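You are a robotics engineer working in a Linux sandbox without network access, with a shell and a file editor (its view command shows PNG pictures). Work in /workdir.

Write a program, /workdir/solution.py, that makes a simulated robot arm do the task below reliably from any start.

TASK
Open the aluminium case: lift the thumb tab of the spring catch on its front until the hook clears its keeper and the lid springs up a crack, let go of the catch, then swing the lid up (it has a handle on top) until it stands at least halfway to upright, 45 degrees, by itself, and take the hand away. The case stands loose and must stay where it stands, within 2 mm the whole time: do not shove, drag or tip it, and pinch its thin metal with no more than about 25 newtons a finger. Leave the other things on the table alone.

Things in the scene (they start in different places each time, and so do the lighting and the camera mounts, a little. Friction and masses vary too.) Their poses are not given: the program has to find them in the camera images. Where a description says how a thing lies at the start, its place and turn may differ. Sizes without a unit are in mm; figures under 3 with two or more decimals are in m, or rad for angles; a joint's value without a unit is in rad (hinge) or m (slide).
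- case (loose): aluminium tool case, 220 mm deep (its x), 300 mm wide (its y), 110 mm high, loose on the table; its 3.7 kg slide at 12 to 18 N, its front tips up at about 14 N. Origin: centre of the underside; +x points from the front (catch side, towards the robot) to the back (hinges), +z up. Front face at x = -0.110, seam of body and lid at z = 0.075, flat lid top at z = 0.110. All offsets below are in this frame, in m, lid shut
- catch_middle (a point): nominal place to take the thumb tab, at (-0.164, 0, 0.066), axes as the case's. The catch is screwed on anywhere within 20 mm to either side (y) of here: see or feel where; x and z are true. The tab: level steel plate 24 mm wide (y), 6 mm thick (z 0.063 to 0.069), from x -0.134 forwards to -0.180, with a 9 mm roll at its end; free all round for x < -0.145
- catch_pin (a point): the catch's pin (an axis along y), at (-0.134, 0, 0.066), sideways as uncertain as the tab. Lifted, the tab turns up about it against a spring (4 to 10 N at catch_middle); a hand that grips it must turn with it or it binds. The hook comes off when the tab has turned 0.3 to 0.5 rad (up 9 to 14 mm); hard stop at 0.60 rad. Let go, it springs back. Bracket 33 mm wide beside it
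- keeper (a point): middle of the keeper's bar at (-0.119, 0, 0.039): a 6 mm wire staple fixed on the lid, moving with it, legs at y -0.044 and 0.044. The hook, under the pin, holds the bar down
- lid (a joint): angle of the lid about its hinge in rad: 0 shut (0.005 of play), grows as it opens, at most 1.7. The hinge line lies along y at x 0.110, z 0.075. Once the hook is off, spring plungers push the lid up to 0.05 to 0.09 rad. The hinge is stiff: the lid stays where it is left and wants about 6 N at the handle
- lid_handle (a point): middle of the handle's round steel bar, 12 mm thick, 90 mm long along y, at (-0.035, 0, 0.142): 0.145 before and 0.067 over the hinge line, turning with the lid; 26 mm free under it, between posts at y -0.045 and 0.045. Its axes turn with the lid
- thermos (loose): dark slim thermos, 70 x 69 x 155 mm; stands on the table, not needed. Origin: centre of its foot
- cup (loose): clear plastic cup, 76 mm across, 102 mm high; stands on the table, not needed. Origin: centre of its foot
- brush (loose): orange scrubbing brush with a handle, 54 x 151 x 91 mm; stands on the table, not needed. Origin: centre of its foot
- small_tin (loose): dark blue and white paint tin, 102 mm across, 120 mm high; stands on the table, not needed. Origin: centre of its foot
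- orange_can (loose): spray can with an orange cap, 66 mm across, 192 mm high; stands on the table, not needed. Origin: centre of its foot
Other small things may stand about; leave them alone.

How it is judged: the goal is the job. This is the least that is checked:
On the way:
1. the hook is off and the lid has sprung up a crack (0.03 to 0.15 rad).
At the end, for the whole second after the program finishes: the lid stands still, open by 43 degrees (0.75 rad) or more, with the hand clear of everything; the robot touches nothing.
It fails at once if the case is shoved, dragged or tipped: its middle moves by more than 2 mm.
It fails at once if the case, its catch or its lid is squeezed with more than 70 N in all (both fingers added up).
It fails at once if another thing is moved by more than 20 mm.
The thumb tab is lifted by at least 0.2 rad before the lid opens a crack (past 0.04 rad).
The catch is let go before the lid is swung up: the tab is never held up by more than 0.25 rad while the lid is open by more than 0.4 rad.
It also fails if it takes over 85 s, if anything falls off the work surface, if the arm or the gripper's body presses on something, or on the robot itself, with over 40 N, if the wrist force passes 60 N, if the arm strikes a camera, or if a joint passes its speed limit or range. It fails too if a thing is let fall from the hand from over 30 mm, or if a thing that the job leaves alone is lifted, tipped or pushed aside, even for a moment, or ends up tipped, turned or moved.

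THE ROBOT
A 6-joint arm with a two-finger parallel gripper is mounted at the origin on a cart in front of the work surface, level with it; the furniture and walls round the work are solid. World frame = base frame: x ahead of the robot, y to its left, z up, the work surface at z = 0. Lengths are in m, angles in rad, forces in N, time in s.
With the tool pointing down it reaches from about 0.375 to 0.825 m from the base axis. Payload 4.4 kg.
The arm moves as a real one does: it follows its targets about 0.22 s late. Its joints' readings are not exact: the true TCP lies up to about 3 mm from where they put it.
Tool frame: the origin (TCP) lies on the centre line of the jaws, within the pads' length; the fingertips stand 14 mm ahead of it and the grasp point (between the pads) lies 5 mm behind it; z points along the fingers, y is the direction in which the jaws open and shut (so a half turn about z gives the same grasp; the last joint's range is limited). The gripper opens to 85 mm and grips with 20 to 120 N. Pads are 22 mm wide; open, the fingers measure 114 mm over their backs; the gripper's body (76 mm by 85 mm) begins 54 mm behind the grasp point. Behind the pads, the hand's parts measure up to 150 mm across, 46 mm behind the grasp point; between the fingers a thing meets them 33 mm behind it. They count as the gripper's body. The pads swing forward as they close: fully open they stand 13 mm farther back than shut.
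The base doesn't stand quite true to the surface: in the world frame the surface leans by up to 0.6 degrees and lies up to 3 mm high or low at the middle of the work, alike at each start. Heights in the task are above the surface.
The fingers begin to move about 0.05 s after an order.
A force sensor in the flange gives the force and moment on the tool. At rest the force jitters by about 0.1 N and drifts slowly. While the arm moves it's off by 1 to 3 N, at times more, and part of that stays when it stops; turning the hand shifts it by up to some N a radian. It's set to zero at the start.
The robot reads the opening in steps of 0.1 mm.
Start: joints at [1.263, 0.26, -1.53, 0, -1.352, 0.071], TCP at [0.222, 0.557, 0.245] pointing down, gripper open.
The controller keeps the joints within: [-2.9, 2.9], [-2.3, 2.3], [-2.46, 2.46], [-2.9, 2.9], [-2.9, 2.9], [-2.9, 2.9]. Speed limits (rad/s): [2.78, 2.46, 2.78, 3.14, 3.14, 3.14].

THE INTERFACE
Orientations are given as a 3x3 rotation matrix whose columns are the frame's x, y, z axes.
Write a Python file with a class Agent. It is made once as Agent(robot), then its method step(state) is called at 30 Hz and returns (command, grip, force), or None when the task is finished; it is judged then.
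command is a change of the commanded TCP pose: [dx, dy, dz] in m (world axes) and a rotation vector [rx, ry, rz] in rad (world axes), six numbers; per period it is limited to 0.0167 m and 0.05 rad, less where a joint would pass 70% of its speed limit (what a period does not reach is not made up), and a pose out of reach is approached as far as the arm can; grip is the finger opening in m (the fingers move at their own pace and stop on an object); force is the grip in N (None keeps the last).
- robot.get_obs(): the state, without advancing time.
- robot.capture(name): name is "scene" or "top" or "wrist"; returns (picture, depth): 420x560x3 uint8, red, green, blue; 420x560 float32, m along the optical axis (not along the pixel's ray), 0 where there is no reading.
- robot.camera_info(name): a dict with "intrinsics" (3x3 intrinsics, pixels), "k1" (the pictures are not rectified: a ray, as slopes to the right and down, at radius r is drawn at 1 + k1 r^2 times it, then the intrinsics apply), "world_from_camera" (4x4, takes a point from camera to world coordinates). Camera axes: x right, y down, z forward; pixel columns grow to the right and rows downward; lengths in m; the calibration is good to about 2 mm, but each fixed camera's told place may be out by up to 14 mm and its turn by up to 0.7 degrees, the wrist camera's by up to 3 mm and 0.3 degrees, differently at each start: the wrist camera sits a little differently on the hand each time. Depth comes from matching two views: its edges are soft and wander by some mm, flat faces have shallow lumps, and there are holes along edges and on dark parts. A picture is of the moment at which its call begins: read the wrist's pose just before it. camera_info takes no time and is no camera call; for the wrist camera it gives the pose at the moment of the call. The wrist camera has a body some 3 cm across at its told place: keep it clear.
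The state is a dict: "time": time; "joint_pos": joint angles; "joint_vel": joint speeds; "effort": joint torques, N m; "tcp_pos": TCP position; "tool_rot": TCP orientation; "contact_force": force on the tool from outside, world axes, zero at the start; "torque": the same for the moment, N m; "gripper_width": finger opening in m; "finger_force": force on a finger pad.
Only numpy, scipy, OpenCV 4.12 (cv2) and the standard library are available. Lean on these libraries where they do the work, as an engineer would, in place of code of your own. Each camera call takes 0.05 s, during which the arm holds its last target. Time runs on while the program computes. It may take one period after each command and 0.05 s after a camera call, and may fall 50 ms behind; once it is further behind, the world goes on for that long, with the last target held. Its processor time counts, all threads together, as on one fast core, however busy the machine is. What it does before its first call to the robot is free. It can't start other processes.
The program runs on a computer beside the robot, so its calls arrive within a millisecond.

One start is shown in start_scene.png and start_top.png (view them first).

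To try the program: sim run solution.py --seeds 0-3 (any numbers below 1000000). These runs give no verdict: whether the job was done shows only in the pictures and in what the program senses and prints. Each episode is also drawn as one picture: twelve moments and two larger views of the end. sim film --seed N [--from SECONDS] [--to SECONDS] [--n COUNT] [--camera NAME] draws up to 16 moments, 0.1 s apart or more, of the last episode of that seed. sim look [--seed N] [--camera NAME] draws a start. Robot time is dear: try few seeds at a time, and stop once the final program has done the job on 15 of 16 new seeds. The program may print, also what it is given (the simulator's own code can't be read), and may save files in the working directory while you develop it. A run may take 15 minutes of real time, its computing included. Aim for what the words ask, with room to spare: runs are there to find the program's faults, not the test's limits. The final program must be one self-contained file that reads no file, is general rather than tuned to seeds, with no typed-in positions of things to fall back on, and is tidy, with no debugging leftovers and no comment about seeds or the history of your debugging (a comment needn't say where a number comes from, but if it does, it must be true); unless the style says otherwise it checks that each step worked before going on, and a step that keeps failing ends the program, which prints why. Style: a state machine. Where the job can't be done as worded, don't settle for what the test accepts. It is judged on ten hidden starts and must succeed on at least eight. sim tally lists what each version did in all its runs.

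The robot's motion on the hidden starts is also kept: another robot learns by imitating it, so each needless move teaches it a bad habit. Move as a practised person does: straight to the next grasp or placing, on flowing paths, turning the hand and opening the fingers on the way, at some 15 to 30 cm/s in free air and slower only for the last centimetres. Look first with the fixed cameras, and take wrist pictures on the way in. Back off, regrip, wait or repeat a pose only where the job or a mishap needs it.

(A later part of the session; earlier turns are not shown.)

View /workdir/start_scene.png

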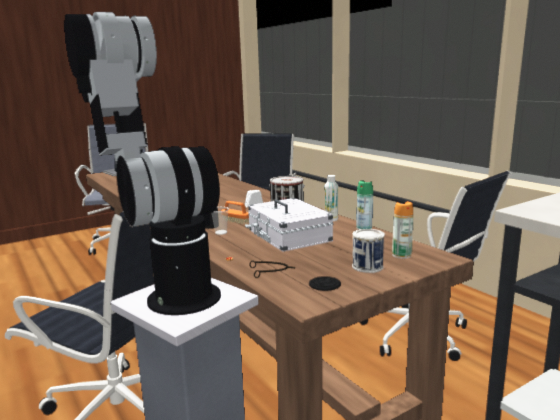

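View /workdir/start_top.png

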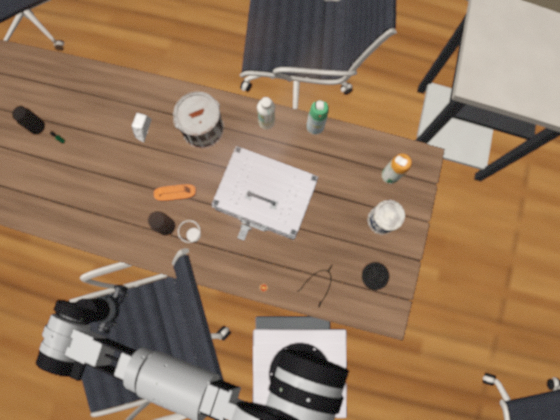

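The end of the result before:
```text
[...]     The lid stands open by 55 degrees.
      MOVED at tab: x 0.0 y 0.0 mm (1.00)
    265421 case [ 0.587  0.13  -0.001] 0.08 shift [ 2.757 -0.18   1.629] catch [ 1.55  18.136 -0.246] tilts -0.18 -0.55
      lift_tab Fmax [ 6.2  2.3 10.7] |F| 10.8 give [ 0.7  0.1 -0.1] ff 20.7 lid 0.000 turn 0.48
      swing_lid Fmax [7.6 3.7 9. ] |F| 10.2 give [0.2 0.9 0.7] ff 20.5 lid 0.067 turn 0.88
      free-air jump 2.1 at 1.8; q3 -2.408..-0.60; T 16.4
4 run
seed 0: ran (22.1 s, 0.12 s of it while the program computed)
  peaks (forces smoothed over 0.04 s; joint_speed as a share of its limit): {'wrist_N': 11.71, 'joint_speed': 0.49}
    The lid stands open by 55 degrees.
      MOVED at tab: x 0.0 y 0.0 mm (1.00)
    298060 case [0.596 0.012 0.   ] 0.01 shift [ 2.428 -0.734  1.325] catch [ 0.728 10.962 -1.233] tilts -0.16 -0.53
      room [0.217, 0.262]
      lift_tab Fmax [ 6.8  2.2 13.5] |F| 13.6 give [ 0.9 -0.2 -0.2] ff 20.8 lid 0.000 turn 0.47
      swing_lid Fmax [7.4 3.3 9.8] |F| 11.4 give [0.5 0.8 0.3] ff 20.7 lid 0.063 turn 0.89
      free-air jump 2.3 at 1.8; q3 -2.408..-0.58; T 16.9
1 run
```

```bash
cd /workdir; sed -n '1,62p;/^class Agent/,$p' solution.py; cat solution.py dbg_tail.py > fault.py; cat >> fault.py <<'E'
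_arc=arc_angles;_n=[0]
def arc_angles(r,t,rate):
    _n[0]+=1
    return _arc(r,{1:.15,3:.45}.get(_n[0],t),rate*(.6 if _n[0] in(1,3) else 1))
E
sim run fault.py --seeds 19
```

```text
"""Open the aluminium case: lift the catch's tab, let it go, swing the lid up.

The top camera finds the case; wrist pictures taken on the way in refine that.
Tab and handle are each pinched lightly and carried along their arcs, the hand
turning with them and yielding to any force across the arc.
"""
from collections import Counter, deque

import cv2
import numpy as np
from scipy.interpolate import CubicHermiteSpline
from scipy.ndimage import gaussian_filter1d
from scipy.spatial.transform import Rotation

DT = 1 / 30
X, Y, Z = np.eye(3)
STILL = np.zeros(3)

# The case, in its own frame, lid shut.
CASE_DEPTH, CASE_WIDTH, LID_TOP = 0.220, 0.300, 0.110
SOFT_EDGE = 0.001           # by this much the lid's top ends short in a depth picture
HINGE = np.array([0.110, 0.0, 0.075])
HANDLE = np.array([-0.035, 0.0, 0.142])
BAR_WIDTH = 0.012
PIN = np.array([-0.134, 0.0, 0.066])
TAB_GRASP = np.array([-0.180, 0.0, 0.066])  # the pads cover only the roll, so they can swivel on it
TAB_WIDTH, TAB_TOP = 0.024, 0.069

# The hand, in the tool frame.
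PAD_RUBBER = 0.0013         # dark facing on each pad
STRIP_WIDTH, STRIP_LENGTH = 0.005, 0.033    # a pad's grey side, facing the wrist camera
STRIPS_MIDDLE = np.array([0.011, 0.0, -0.009])  # between the two strips, at TAB_OPENING
TAB_OPENING, BAR_OPENING = 0.040, 0.032
PINCH = np.array([0.0, 0.0, 0.003])         # where tab and bar are held
HAND_ROOM = 0.08            # kept free about the hand's axis, where the lean allows
GRIP_FORCE, CLOSING_SPEED = 20.0, 0.025

# The arm.
SHOULDER_HEIGHT, SHOULDER_OFFSET = 0.3451, 0.0211
UPPER_ARM, FOREARM = 0.3758, 0.5142
WRIST_OFFSET, WRIST_TO_TCP = 0.0638, 0.3512
ELBOW_RANGE = (0.55, 2.435)     # clear of the stretched arm and of the joint's limit
LAG = 0.26                      # s from a target to the arm being there, when moving slowly
START_SAG = np.array([0.00015, 0.0003, 0.00055])    # first target less first reading

# The job.
CRUISE = 0.28               # m/s in free air
TAB_RUN_UP, TAB_TURN, TAB_RATE = 0.10, 0.56, 0.25
LID_RUN_UP, LID_GOAL, LID_RATE = 0.08, 0.96, 0.26
RUN_UP_TIME, DESCENT_TIME = 1.55, 0.9
LID_CRACKED, LID_OPEN = 0.03, 0.82
TAB_TILTS = np.linspace(-0.26, -0.04, 12)   # the hand's lean on taking hold, best first
BAR_TILTS = np.linspace(-0.45, -0.79, 18)
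MAX_TILT_AT_TAB = 0.31      # any further forward, hand and camera come near the lid
SLIDE_LIMIT, LIFT_LIMIT = 13.0, 15.5        # N as read: turning the hand adds up to 3
DEADBAND, YIELD_GAIN = 1.0, 0.0003          # N, m/s per N
STIFFNESS = 10000.0         # N/m, of the arm holding the case
MAX_TRIES = 3


def pitch(angle):
    return Rotation.from_rotvec(angle * Y).as_matrix()
class Agent:
    """Each state is a generator: it yields a target a period and returns the next state."""

    def __init__(self, robot):
        self.robot = robot
        self.obs = robot.get_obs()
        self.target = Frame(self.obs["tcp_pos"] + START_SAG, self.obs["tool_rot"])
        self.velocity = STILL
        self.opening = TAB_OPENING
        self.forces = deque(maxlen=8)
        self.force_zero = STILL
        self.given = deque([STILL], maxlen=round(LAG / DT))     # yield over the last LAG
        self.camera_shift = STILL
        self.case = self.catch = self.obstacles = None
        self.tab_tilt = self.bar_tilt = self.lid = 0.0
        self.failures = Counter()
        self.state = self.locate()

    def step(self, state):
        self.obs = state
        self.forces.append(np.array(state["contact_force"]))
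        while self.state is not None:
            try:
                target = next(self.state)
            except StopIteration as ended:
                self.state = ended.value() if ended.value else None
                continue
            shift = target.pos - self.target.pos
            turn = Rotation.from_matrix(target.rot @ self.target.rot.T).as_rotvec()
            self.target, self.velocity = target, shift / DT
            return np.r_[shift, turn], self.opening, GRIP_FORCE
        return None

    def retry(self, state, reason):
        """`state`, or None once the same thing has gone wrong too often."""
        self.failures[reason] += 1
        if self.failures[reason] >= MAX_TRIES:
            print(f"Giving up: {reason}.")
            return None
        print(f"Trying again: {reason}.")
        return state

    # Sensing and poses

    def look(self):
        return Picture(self.robot, "wrist", self.camera_shift)

    def force(self):
        return np.mean(list(self.forces)[-3:], axis=0) - self.force_zero

    def overloaded(self):
        """Whether the hand is close to sliding the case or lifting its front."""
        force = self.force()
        return np.hypot(*force[:2]) > SLIDE_LIMIT or -force[2] > LIFT_LIMIT

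    def holds(self, width):
        return abs(self.obs["gripper_width"] - width) < 0.004 and self.obs["finger_force"] > 5

    def tab_pose(self, tilt, angle):
        """The tool holding the tab turned by `angle`, having taken it at `tilt`."""
        point = PIN + pitch(angle) @ (TAB_GRASP - PIN)
        share = min(1.0, (MAX_TILT_AT_TAB - tilt) / TAB_TURN)
        return self.catch.moved(point, pitch(tilt + share * angle) @ ACROSS_TAB).moved(-PINCH)

    def bar_pose(self, tilt, angle):
        """The tool holding the handle, at `tilt` to the lid, the lid open by `angle`."""
        return self.case.moved(handle_at(angle), pitch(tilt + angle) @ ACROSS_BAR).moved(-PINCH)

    # Motions

    def move(self, goal, duration, exit_velocity=STILL):
        """Flow from the present target and velocity to `goal`."""
        start = self.target
        turn = Rotation.from_matrix(goal.rot @ start.rot.T).as_rotvec()
        path = CubicHermiteSpline([0, duration],
                                  [np.r_[start.pos, STILL], np.r_[goal.pos, turn]],
                                  [np.r_[self.velocity, STILL], np.r_[exit_velocity, STILL]])
        for row in path(np.linspace(0, duration, round(duration / DT) + 1)[1:]):
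            yield Frame(row[:3], Rotation.from_rotvec(row[3:]).as_matrix() @ start.rot)

    def time_to(self, goal, speed, least):
        turn = Rotation.from_matrix(goal.rot @ self.target.rot.T).magnitude()
        return max(np.linalg.norm(goal.pos - self.target.pos) / speed, turn / 0.95, least)

    def yielding(self, pose, driven):
        """`pose`, giving way to the force on the hand except along `driven`."""
        give = self.given[-1]
        force = self.force() - STIFFNESS * (give - self.given[0])   # less the relief under way
        force = force - driven * (force @ driven)
        size = np.linalg.norm(force)
        if size > DEADBAND:
            give = give + force / size * (size - DEADBAND) * YIELD_GAIN * DT
        self.given.append(give)
        return Frame(pose.pos + give, pose.rot)

    def carry(self, pose_at, angles, width):
        """Sink onto an arc, pinch a part `width` thick at time 0 and carry it along.

        The joints stick for a moment when they start or reverse, which would jolt the
        case, so the hand is already following the arc when the fingers close.
        Returns what went wrong, or None.
        """
        descent = None
        self.given.extend([STILL] * self.given.maxlen)
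        for time, angle in angles:
            pose = pose_at(angle)
            if descent is None:
                descent = CubicHermiteSpline([-RUN_UP_TIME, DESCENT_TIME - RUN_UP_TIME],
                                             [self.target.pos - pose.pos, STILL],
                                             [self.velocity, STILL])
            pose.pos += descent(min(time, DESCENT_TIME - RUN_UP_TIME))
            self.opening = np.clip(width + CLOSING_SPEED * (LAG - 0.1 - time), 0, self.opening)
            if time < 0:
                self.force_zero = np.mean(self.forces, axis=0)
                yield pose
                continue
            yield self.yielding(pose, unit(pose_at(angle + 0.01).world(PINCH) - pose.world(PINCH)))
            if self.overloaded():
                return "resists too much"
            if time > LAG + 0.25 and not self.holds(width):
                return "is not between the fingers"
        return None

    def release(self, opening):
        self.opening = opening
        for _ in range(20):
            yield self.target
            if self.obs["gripper_width"] > opening - 0.012:
                break

    def back_off(self, shift):
        yield from self.move(Frame(self.target.pos + shift, self.target.rot), 0.7)

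    # States

    def locate(self):
        cloud, valid = Picture(self.robot, "top").cloud(stride=1)
        self.case = find_case(cloud, valid)
        if self.case is None:
            yield self.target
            return self.retry(self.locate, "the top camera does not show the case")
        self.obstacles = find_obstacles(cloud[valid], self.case)
        return self.travel

    def travel(self):
        """Rise over what is in the way and sweep on to above the catch."""
        start = self.target
        view = self.case.moved([-0.16, 0, 0.25], pitch(-0.25) @ ACROSS_TAB)
        way = (view.pos - start.pos) * [1, 1, 0]
        duration = np.linalg.norm(way) / CRUISE + 0.7
        height = max(height_under_path(self.obstacles, start.pos, view.pos) + 0.075,
                     view.pos[2] + 0.05)
        over = [np.r_[(start.pos + share * way)[:2], height] for share in (0.2, 0.8)]
        path = CubicHermiteSpline([0, 0.75, duration - 0.75, duration],
                                  [start.pos, *over, view.pos],
                                  [STILL, CRUISE * unit(way), CRUISE * unit(way), -0.13 * Z])
        for count, pose in enumerate(self.move(view, duration), 1):
            yield Frame(path(count * DT), pose.rot)
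        return self.survey

    def survey(self):
        """Calibrate the wrist camera on the pads, then measure case and tab."""
        picture = Picture(self.robot, "wrist")
        self.camera_shift = camera_shift_from_pads(picture)
        picture.camera.pos += picture.tool.rot @ self.camera_shift
        case = refine_case(picture, self.case)
        catch = case and find_tab(picture, case)
        if catch is None:
            yield from self.move(self.target.moved(-0.04 * Z), 0.8)
            return self.retry(self.survey, "the wrist camera does not show lid, handle and tab")
        self.obstacles = self.obstacles + case.pos - self.case.pos  # the top camera's error
        self.case, self.catch = case, catch
        for self.tab_tilt in TAB_TILTS:
            entry = self.tab_pose(self.tab_tilt, -TAB_RUN_UP)
            if reachable(entry) and room_around(entry, self.obstacles) > HAND_ROOM:
                break
        return self.lift_tab

    def lift_tab(self):
        """Pinch the tab by its sides and turn it up about its pin."""
        entry = self.tab_pose(self.tab_tilt, -TAB_RUN_UP)
        above = Frame(entry.pos + 0.04 * Z, entry.rot)
        yield from self.move(above, self.time_to(above, 0.15, 0.6), -0.08 * Z)
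        self.catch = find_tab(self.look(), self.case) or self.catch
        trouble = yield from self.carry(lambda angle: self.tab_pose(self.tab_tilt, angle),
                                        arc_angles(TAB_RUN_UP, TAB_TURN, TAB_RATE), TAB_WIDTH)
        yield from self.release(TAB_OPENING)
        self.lid = lid_angle(self.look(), self.case) or 0.0
        if self.lid > LID_CRACKED:
            return self.go_to_handle
        yield from self.back_off(0.04 * Z)
        return self.retry(self.lift_tab,
                          f"the tab {trouble}" if trouble else "the lid did not spring up")

    def go_to_handle(self):
        """Rise in front of the lid and curve over it, turning the jaws across the handle."""
        for self.bar_tilt in BAR_TILTS:
            if reachable(self.bar_pose(self.bar_tilt, LID_GOAL)):
                break
        start = self.target
        above = self.bar_pose(self.bar_tilt - LID_RUN_UP, self.lid).moved(-0.05 * Z)
        duration = self.time_to(above, 0.15, 1.0)
        corner = self.case.world([-0.155, self.case.local(start.pos)[1] / 2, 0.185])
        path = CubicHermiteSpline([0, duration / 2, duration],
                                  [start.pos, corner, above.pos],
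                                  [STILL, self.case.rot @ [0.08, 0, 0.13], 0.05 * above.rot[:, 2]])
        for count, pose in enumerate(self.move(above, duration), 1):
            yield Frame(path(count * DT), pose.rot)
        return self.swing_lid

    def swing_lid(self):
        """Pinch the handle and carry it round the hinge."""
        near = self.bar_pose(self.bar_tilt - LID_RUN_UP, self.lid).moved(-0.035 * Z)
        yield from self.move(near, self.time_to(near, 0.06, 0.25), 0.06 * near.rot[:, 2])
        picture = self.look()
        start = lid_angle(picture, self.case)
        case = None if start is None else centre_on_bar(picture, self.case, start)
        if case is None or start < LID_CRACKED:
            yield from self.back_off(-0.03 * near.rot[:, 2])
            return self.retry(self.swing_lid, "the handle is not seen on a sprung lid")
        self.case, self.lid, self.opening = case, start, BAR_OPENING
        trouble = yield from self.carry(lambda angle: self.bar_pose(self.bar_tilt, start + angle),
                                        arc_angles(LID_RUN_UP, LID_GOAL - start, LID_RATE),
                                        BAR_WIDTH)
        if trouble:
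            print(f"Letting go: the handle {trouble}.")
        return self.withdraw

    def withdraw(self):
        """Let go and draw the hand off, righting it a little to stay within reach."""
        yield from self.release(BAR_OPENING)
        upright = Rotation.from_rotvec(-0.2 * self.case.rot[:, 1]).as_matrix()
        away = Frame(self.target.world(-0.075 * Z), upright @ self.target.rot)
        yield from self.move(away, 0.7)
        for _ in range(7):
            yield away
        return self.check_lid

    def check_lid(self):
        angle = lid_angle(self.look(), self.case)
        yield self.target
        if angle is None:
            return self.retry(self.check_lid, "the wrist camera does not show the lid")
        self.lid = angle
        if angle < LID_OPEN:
            return self.retry(self.swing_lid, "the lid does not stand far enough open")
        print(f"The lid stands open by {np.degrees(angle):.0f} degrees.")
        return None
seed 19: ran (31.27 s, 0.08 s of it while the program computed)
  peaks (forces smoothed over 0.04 s; joint_speed as a share of its limit): {'wrist_N': 18.7, 'joint_speed': 0.63}
  printed:
    Trying again: the lid did not spring up.
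    Trying again: the lid does not stand far enough open.
    The lid stands open by 55 degrees.
      MOVED at tab: x 0.0 y 0.4 mm (1.00)
    277693 case [ 0.632  0.021 -0.001] -0.44 shift [0.699 1.421 0.692] catch [-0.219 -7.992  1.052] tilts -0.26 -0.59
      room [0.226, 0.233]
      lift_tab Fmax [ 6.3  4.  12.4] |F| 13.3 give [ 1.  -0.2 -0.2] ff 20.6 lid 0.003 turn 0.55
      swing_lid Fmax [ 8.   4.  16.9] |F| 18.6 give [0.3 0.6 0.6] ff 22.1 lid 0.511 turn 0.88
      free-air jump 2.3 at 20.4; q3 -2.343..-0.58; T 26.1
seed 19 drawn, picture: /workdir/pics/film_40_19.png
1 run
```

```bash
cd /workdir; sed -i 's/# the pads cover only the roll, so they can swivel on it/# the very end: a short hold binds least/; s/# N as read: turning the hand adds up to 3/# N as read, the sensor'"'"'s drift included/' solution.py; sim run solution.py --seeds 100-107 | grep -v printed;  sim run solution.py --seeds 108-115 | grep -v printed; sim tally
```

```text
seed 100: ran (18.43 s)
  peaks (forces smoothed over 0.04 s; joint_speed as a share of its limit): {'wrist_N': 12.29, 'joint_speed': 0.38}
    The lid stands open by 55 degrees.
seed 101: ran (18.37 s)
  peaks (forces smoothed over 0.04 s; joint_speed as a share of its limit): {'wrist_N': 12.19, 'joint_speed': 0.36}
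    The lid stands open by 55 degrees.
seed 102: ran (17.72 s, 0.08 s of it while the program computed)
  peaks (forces smoothed over 0.04 s; joint_speed as a share of its limit): {'wrist_N': 9.78, 'joint_speed': 0.28}
    The lid stands open by 55 degrees.
seed 103: ran (18.33 s)
  peaks (forces smoothed over 0.04 s; joint_speed as a share of its limit): {'wrist_N': 10.37, 'joint_speed': 0.49}
    The lid stands open by 55 degrees.
seed 104: ran (17.77 s)
  peaks (forces smoothed over 0.04 s; joint_speed as a share of its limit): {'wrist_N': 11.04, 'joint_speed': 0.28}
    The lid stands open by 55 degrees.
seed 105: ran (17.93 s)
  peaks (forces smoothed over 0.04 s; joint_speed as a share of its limit): {'wrist_N': 11.75, 'joint_speed': 0.3}
    The lid stands open by 55 degrees.
seed 106: ran (18.57 s)
  peaks (forces smoothed over 0.04 s; joint_speed as a share of its limit): {'wrist_N': 10.81, 'joint_speed': 0.54}
    The lid stands open by 55 degrees.
seed 107: ran (18.37 s, 0.07 s of it while the program computed)
  peaks (forces smoothed over 0.04 s; joint_speed as a share of its limit): {'wrist_N': 12.43, 'joint_speed': 0.29}
    The lid stands open by 55 degrees.
seed 100 drawn, picture: /workdir/pics/film_48_100.png
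seed 101 drawn, picture: /workdir/pics/film_48_101.png
seed 102 drawn, picture: /workdir/pics/film_48_102.png
seed 103 drawn, picture: /workdir/pics/film_48_103.png
seed 104 drawn, picture: /workdir/pics/film_48_104.png
seed 105 drawn, picture: /workdir/pics/film_48_105.png
seed 106 drawn, picture: /workdir/pics/film_48_106.png
seed 107 drawn, picture: /workdir/pics/film_48_107.png
8 run
seed 108: ran (18.2 s)
  peaks (forces smoothed over 0.04 s; joint_speed as a share of its limit): {'wrist_N': 11.7, 'joint_speed': 0.24}
    The lid stands open by 55 degrees.
seed 109: ran (17.97 s)
  peaks (forces smoothed over 0.04 s; joint_speed as a share of its limit): {'wrist_N': 12.92, 'joint_speed': 0.38}
    The lid stands open by 55 degrees.
seed 110: ran (18.3 s)
  peaks (forces smoothed over 0.04 s; joint_speed as a share of its limit): {'wrist_N': 11.52, 'joint_speed': 0.33}
    The lid stands open by 55 degrees.
seed 111: ran (18.1 s)
  peaks (forces smoothed over 0.04 s; joint_speed as a share of its limit): {'wrist_N': 11.53, 'joint_speed': 0.34}
    The lid stands open by 55 degrees.
seed 112: ran (18.03 s)
  peaks (forces smoothed over 0.04 s; joint_speed as a share of its limit): {'wrist_N': 11.32, 'joint_speed': 0.31}
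    The lid stands open by 55 degrees.
seed 113: ran (18.37 s)
  peaks (forces smoothed over 0.04 s; joint_speed as a share of its limit): {'wrist_N': 9.3, 'joint_speed': 0.49}
    The lid stands open by 55 degrees.
seed 114: ran (18.47 s)
  peaks (forces smoothed over 0.04 s; joint_speed as a share of its limit): {'wrist_N': 11.18, 'joint_speed': 0.32}
    The lid stands open by 55 degrees.
seed 115: ran (18.33 s)
  peaks (forces smoothed over 0.04 s; joint_speed as a share of its limit): {'wrist_N': 11.6, 'joint_speed': 0.31}
    The lid stands open by 55 degrees.
seed 108 drawn, picture: /workdir/pics/film_56_108.png
seed 109 drawn, picture: /workdir/pics/film_56_109.png
seed 110 drawn, picture: /workdir/pics/film_56_110.png
seed 111 drawn, picture: /workdir/pics/film_56_111.png
seed 112 drawn, picture: /workdir/pics/film_56_112.png
seed 113 drawn, picture: /workdir/pics/film_56_113.png
seed 114 drawn, picture: /workdir/pics/film_56_114.png
seed 115 drawn, picture: /workdir/pics/film_56_115.png
8 run
version 1, probe.py: 6 runs, on seeds 0-5; peak wrist force 0 N, highest fall 0 mm, largest shift of a thing to be left alone 0 mm
version 2, probe2.py: 1 runs, on seeds 4; peak wrist force 1 N, highest fall 0 mm, largest shift of a thing to be left alone 0 mm
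version 3, dbg.py: 1 runs, on seeds 4; peak wrist force 15 N, highest fall 0 mm, largest shift of a thing to be left alone 0 mm
version 4, dbg.py: 1 runs, on seeds 4; peak wrist force 27 N, highest fall 0 mm, largest shift of a thing to be left alone 1 mm
version 5, id.py: 1 runs, on seeds 4; peak wrist force 1 N, highest fall 0 mm, largest shift of a thing to be left alone 0 mm
version 6, dbg.py: 5 runs, on seeds 0-4; peak wrist force 21 N, highest fall 0 mm, largest shift of a thing to be left alone 0 mm
version 7, dbg.py: 3 runs, on seeds 0-2; peak wrist force 14 N, highest fall 0 mm, largest shift of a thing to be left alone 0 mm
version 8, dbg.py: 10 runs, on seeds 5-14; peak wrist force 13 N, highest fall 0 mm, largest shift of a thing to be left alone 0 mm
version 9, dbg.py: 6 runs, on seeds 11-12,15-18; peak wrist force 14 N, highest fall 0 mm, largest shift of a thing to be left alone 0 mm
version 10, dbg.py: 5 runs, on seeds 0,15-18; peak wrist force 12 N, highest fall 0 mm, largest shift of a thing to be left alone 0 mm
version 11, fault.py: 1 runs, on seeds 19; peak wrist force 19 N, highest fall 0 mm, largest shift of a thing to be left alone 0 mm
version 12, solution.py as it stands: 16 runs, on seeds 100-115; peak wrist force 13 N, highest fall 0 mm, largest shift of a thing to be left alone 0 mm
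```

```bash
cd /workdir; python3 - <<'E'
import cv2,glob,numpy as np
t=[cv2.imread(glob.glob('pics/film_*_%d.png'%s)[0])[730:1030,700:1100] for s in range(100,116)]
cv2.imwrite('a.png',np.vstack([np.hstack(t[k:k+4]) for k in range(0,16,4)]))
E
```

View /workdir/a.png

View /workdir/pics/film_56_109.png

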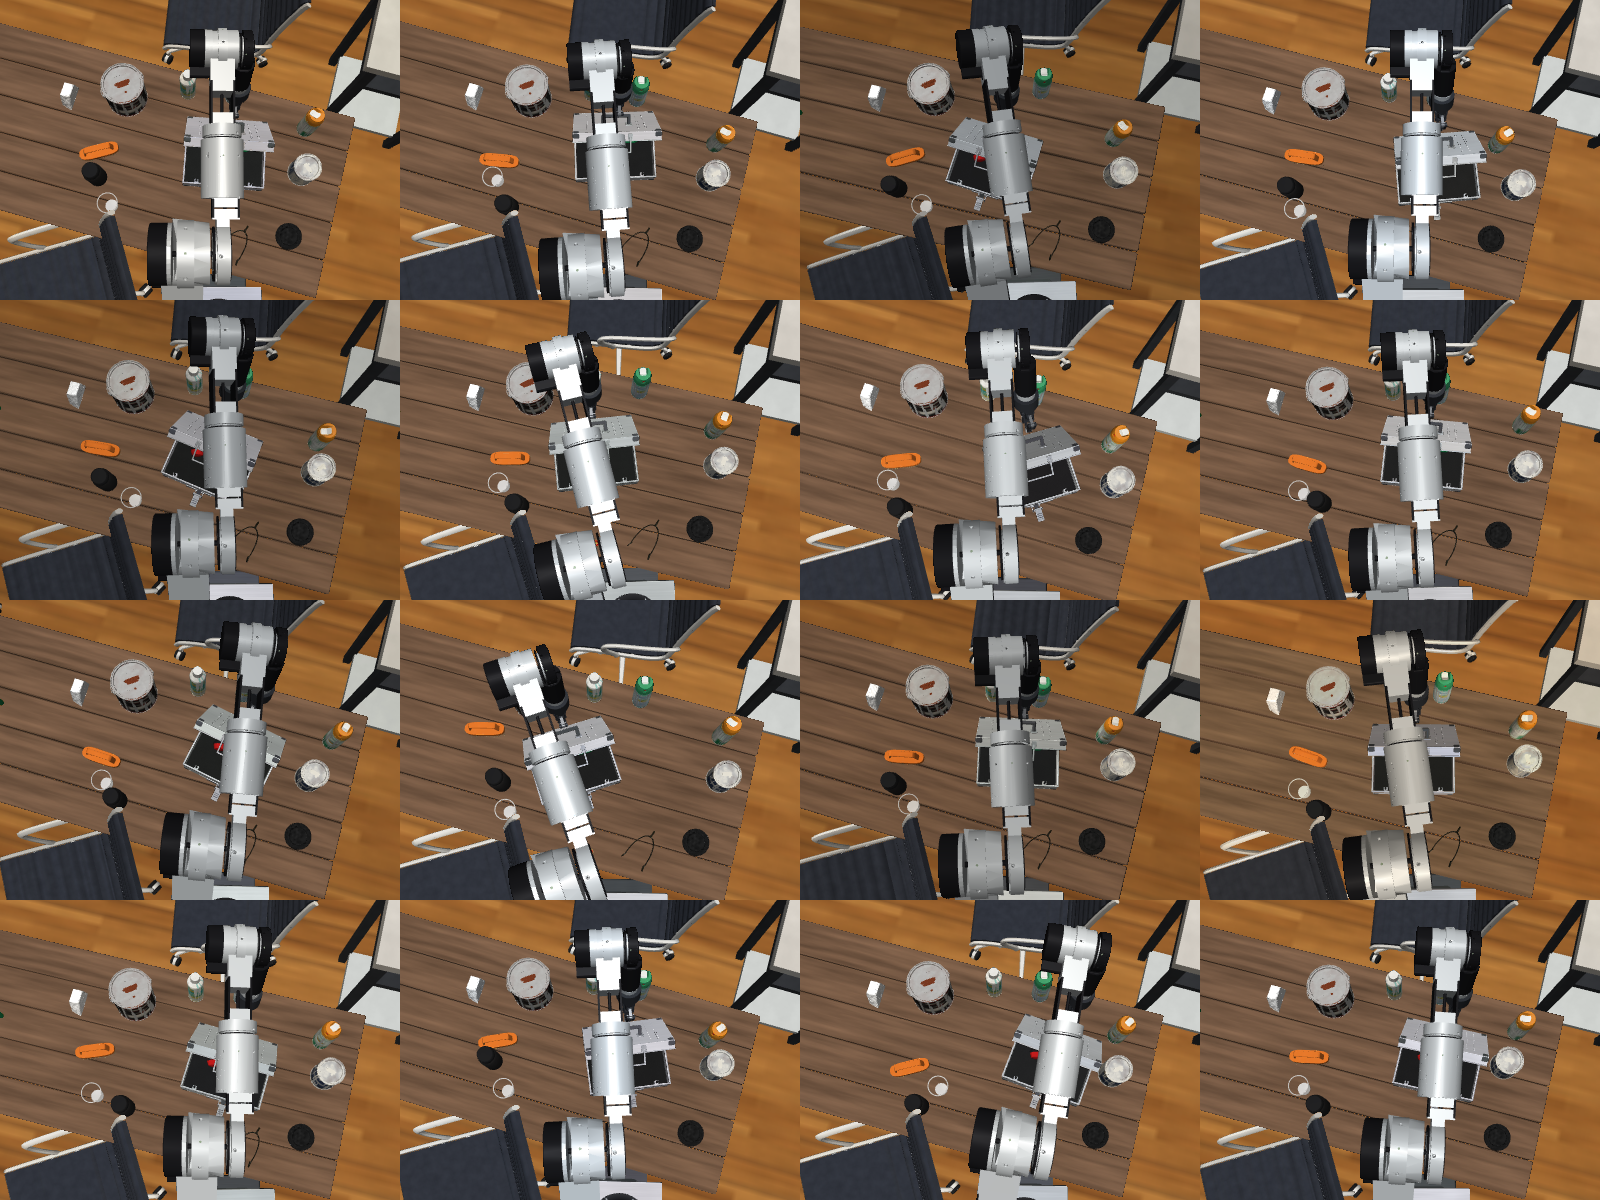

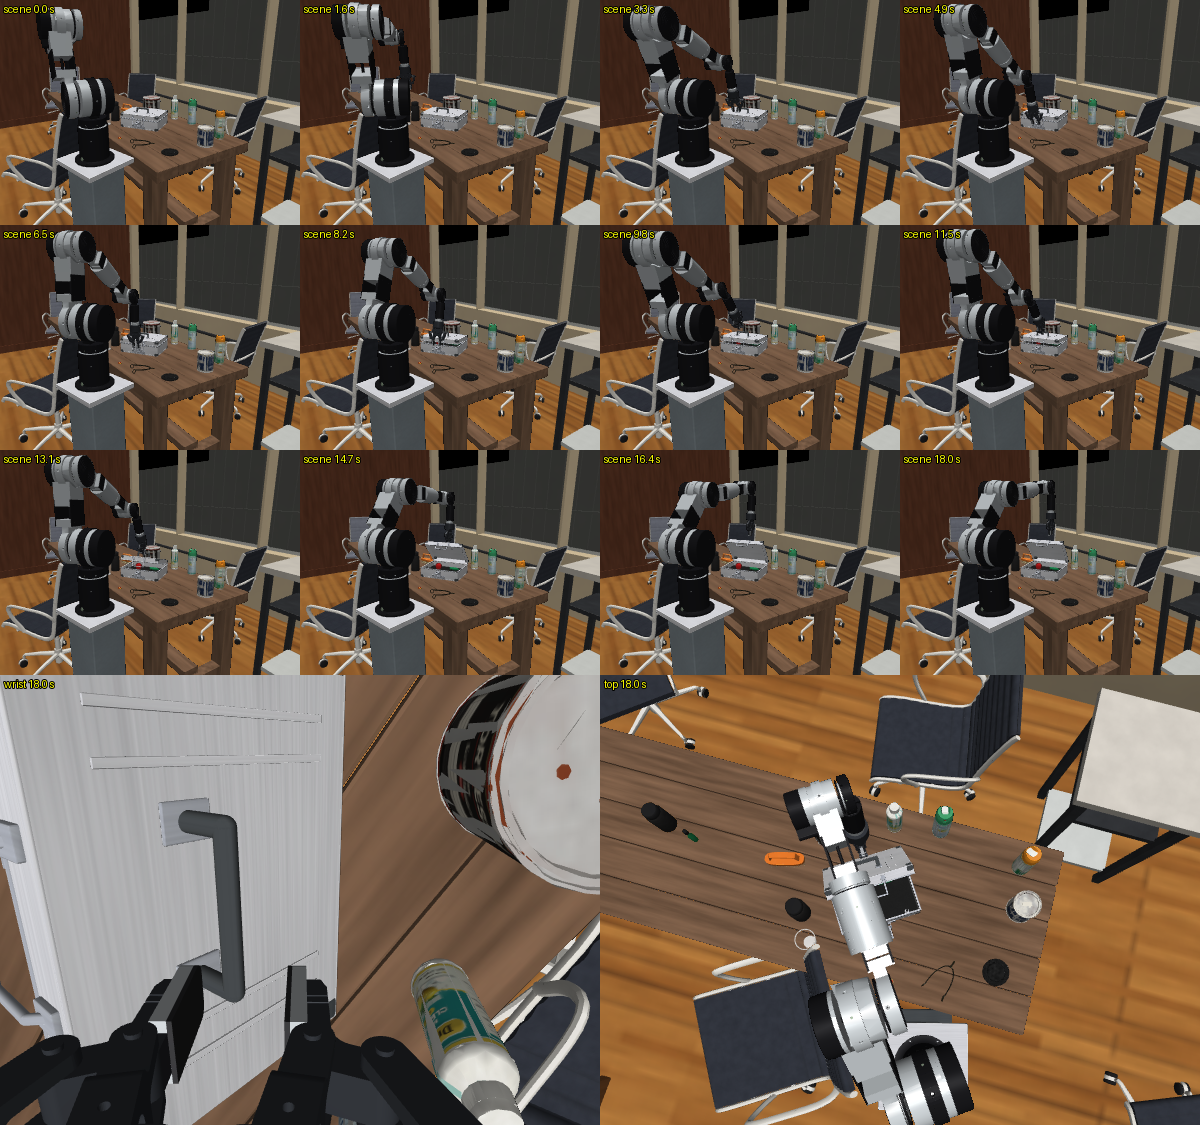

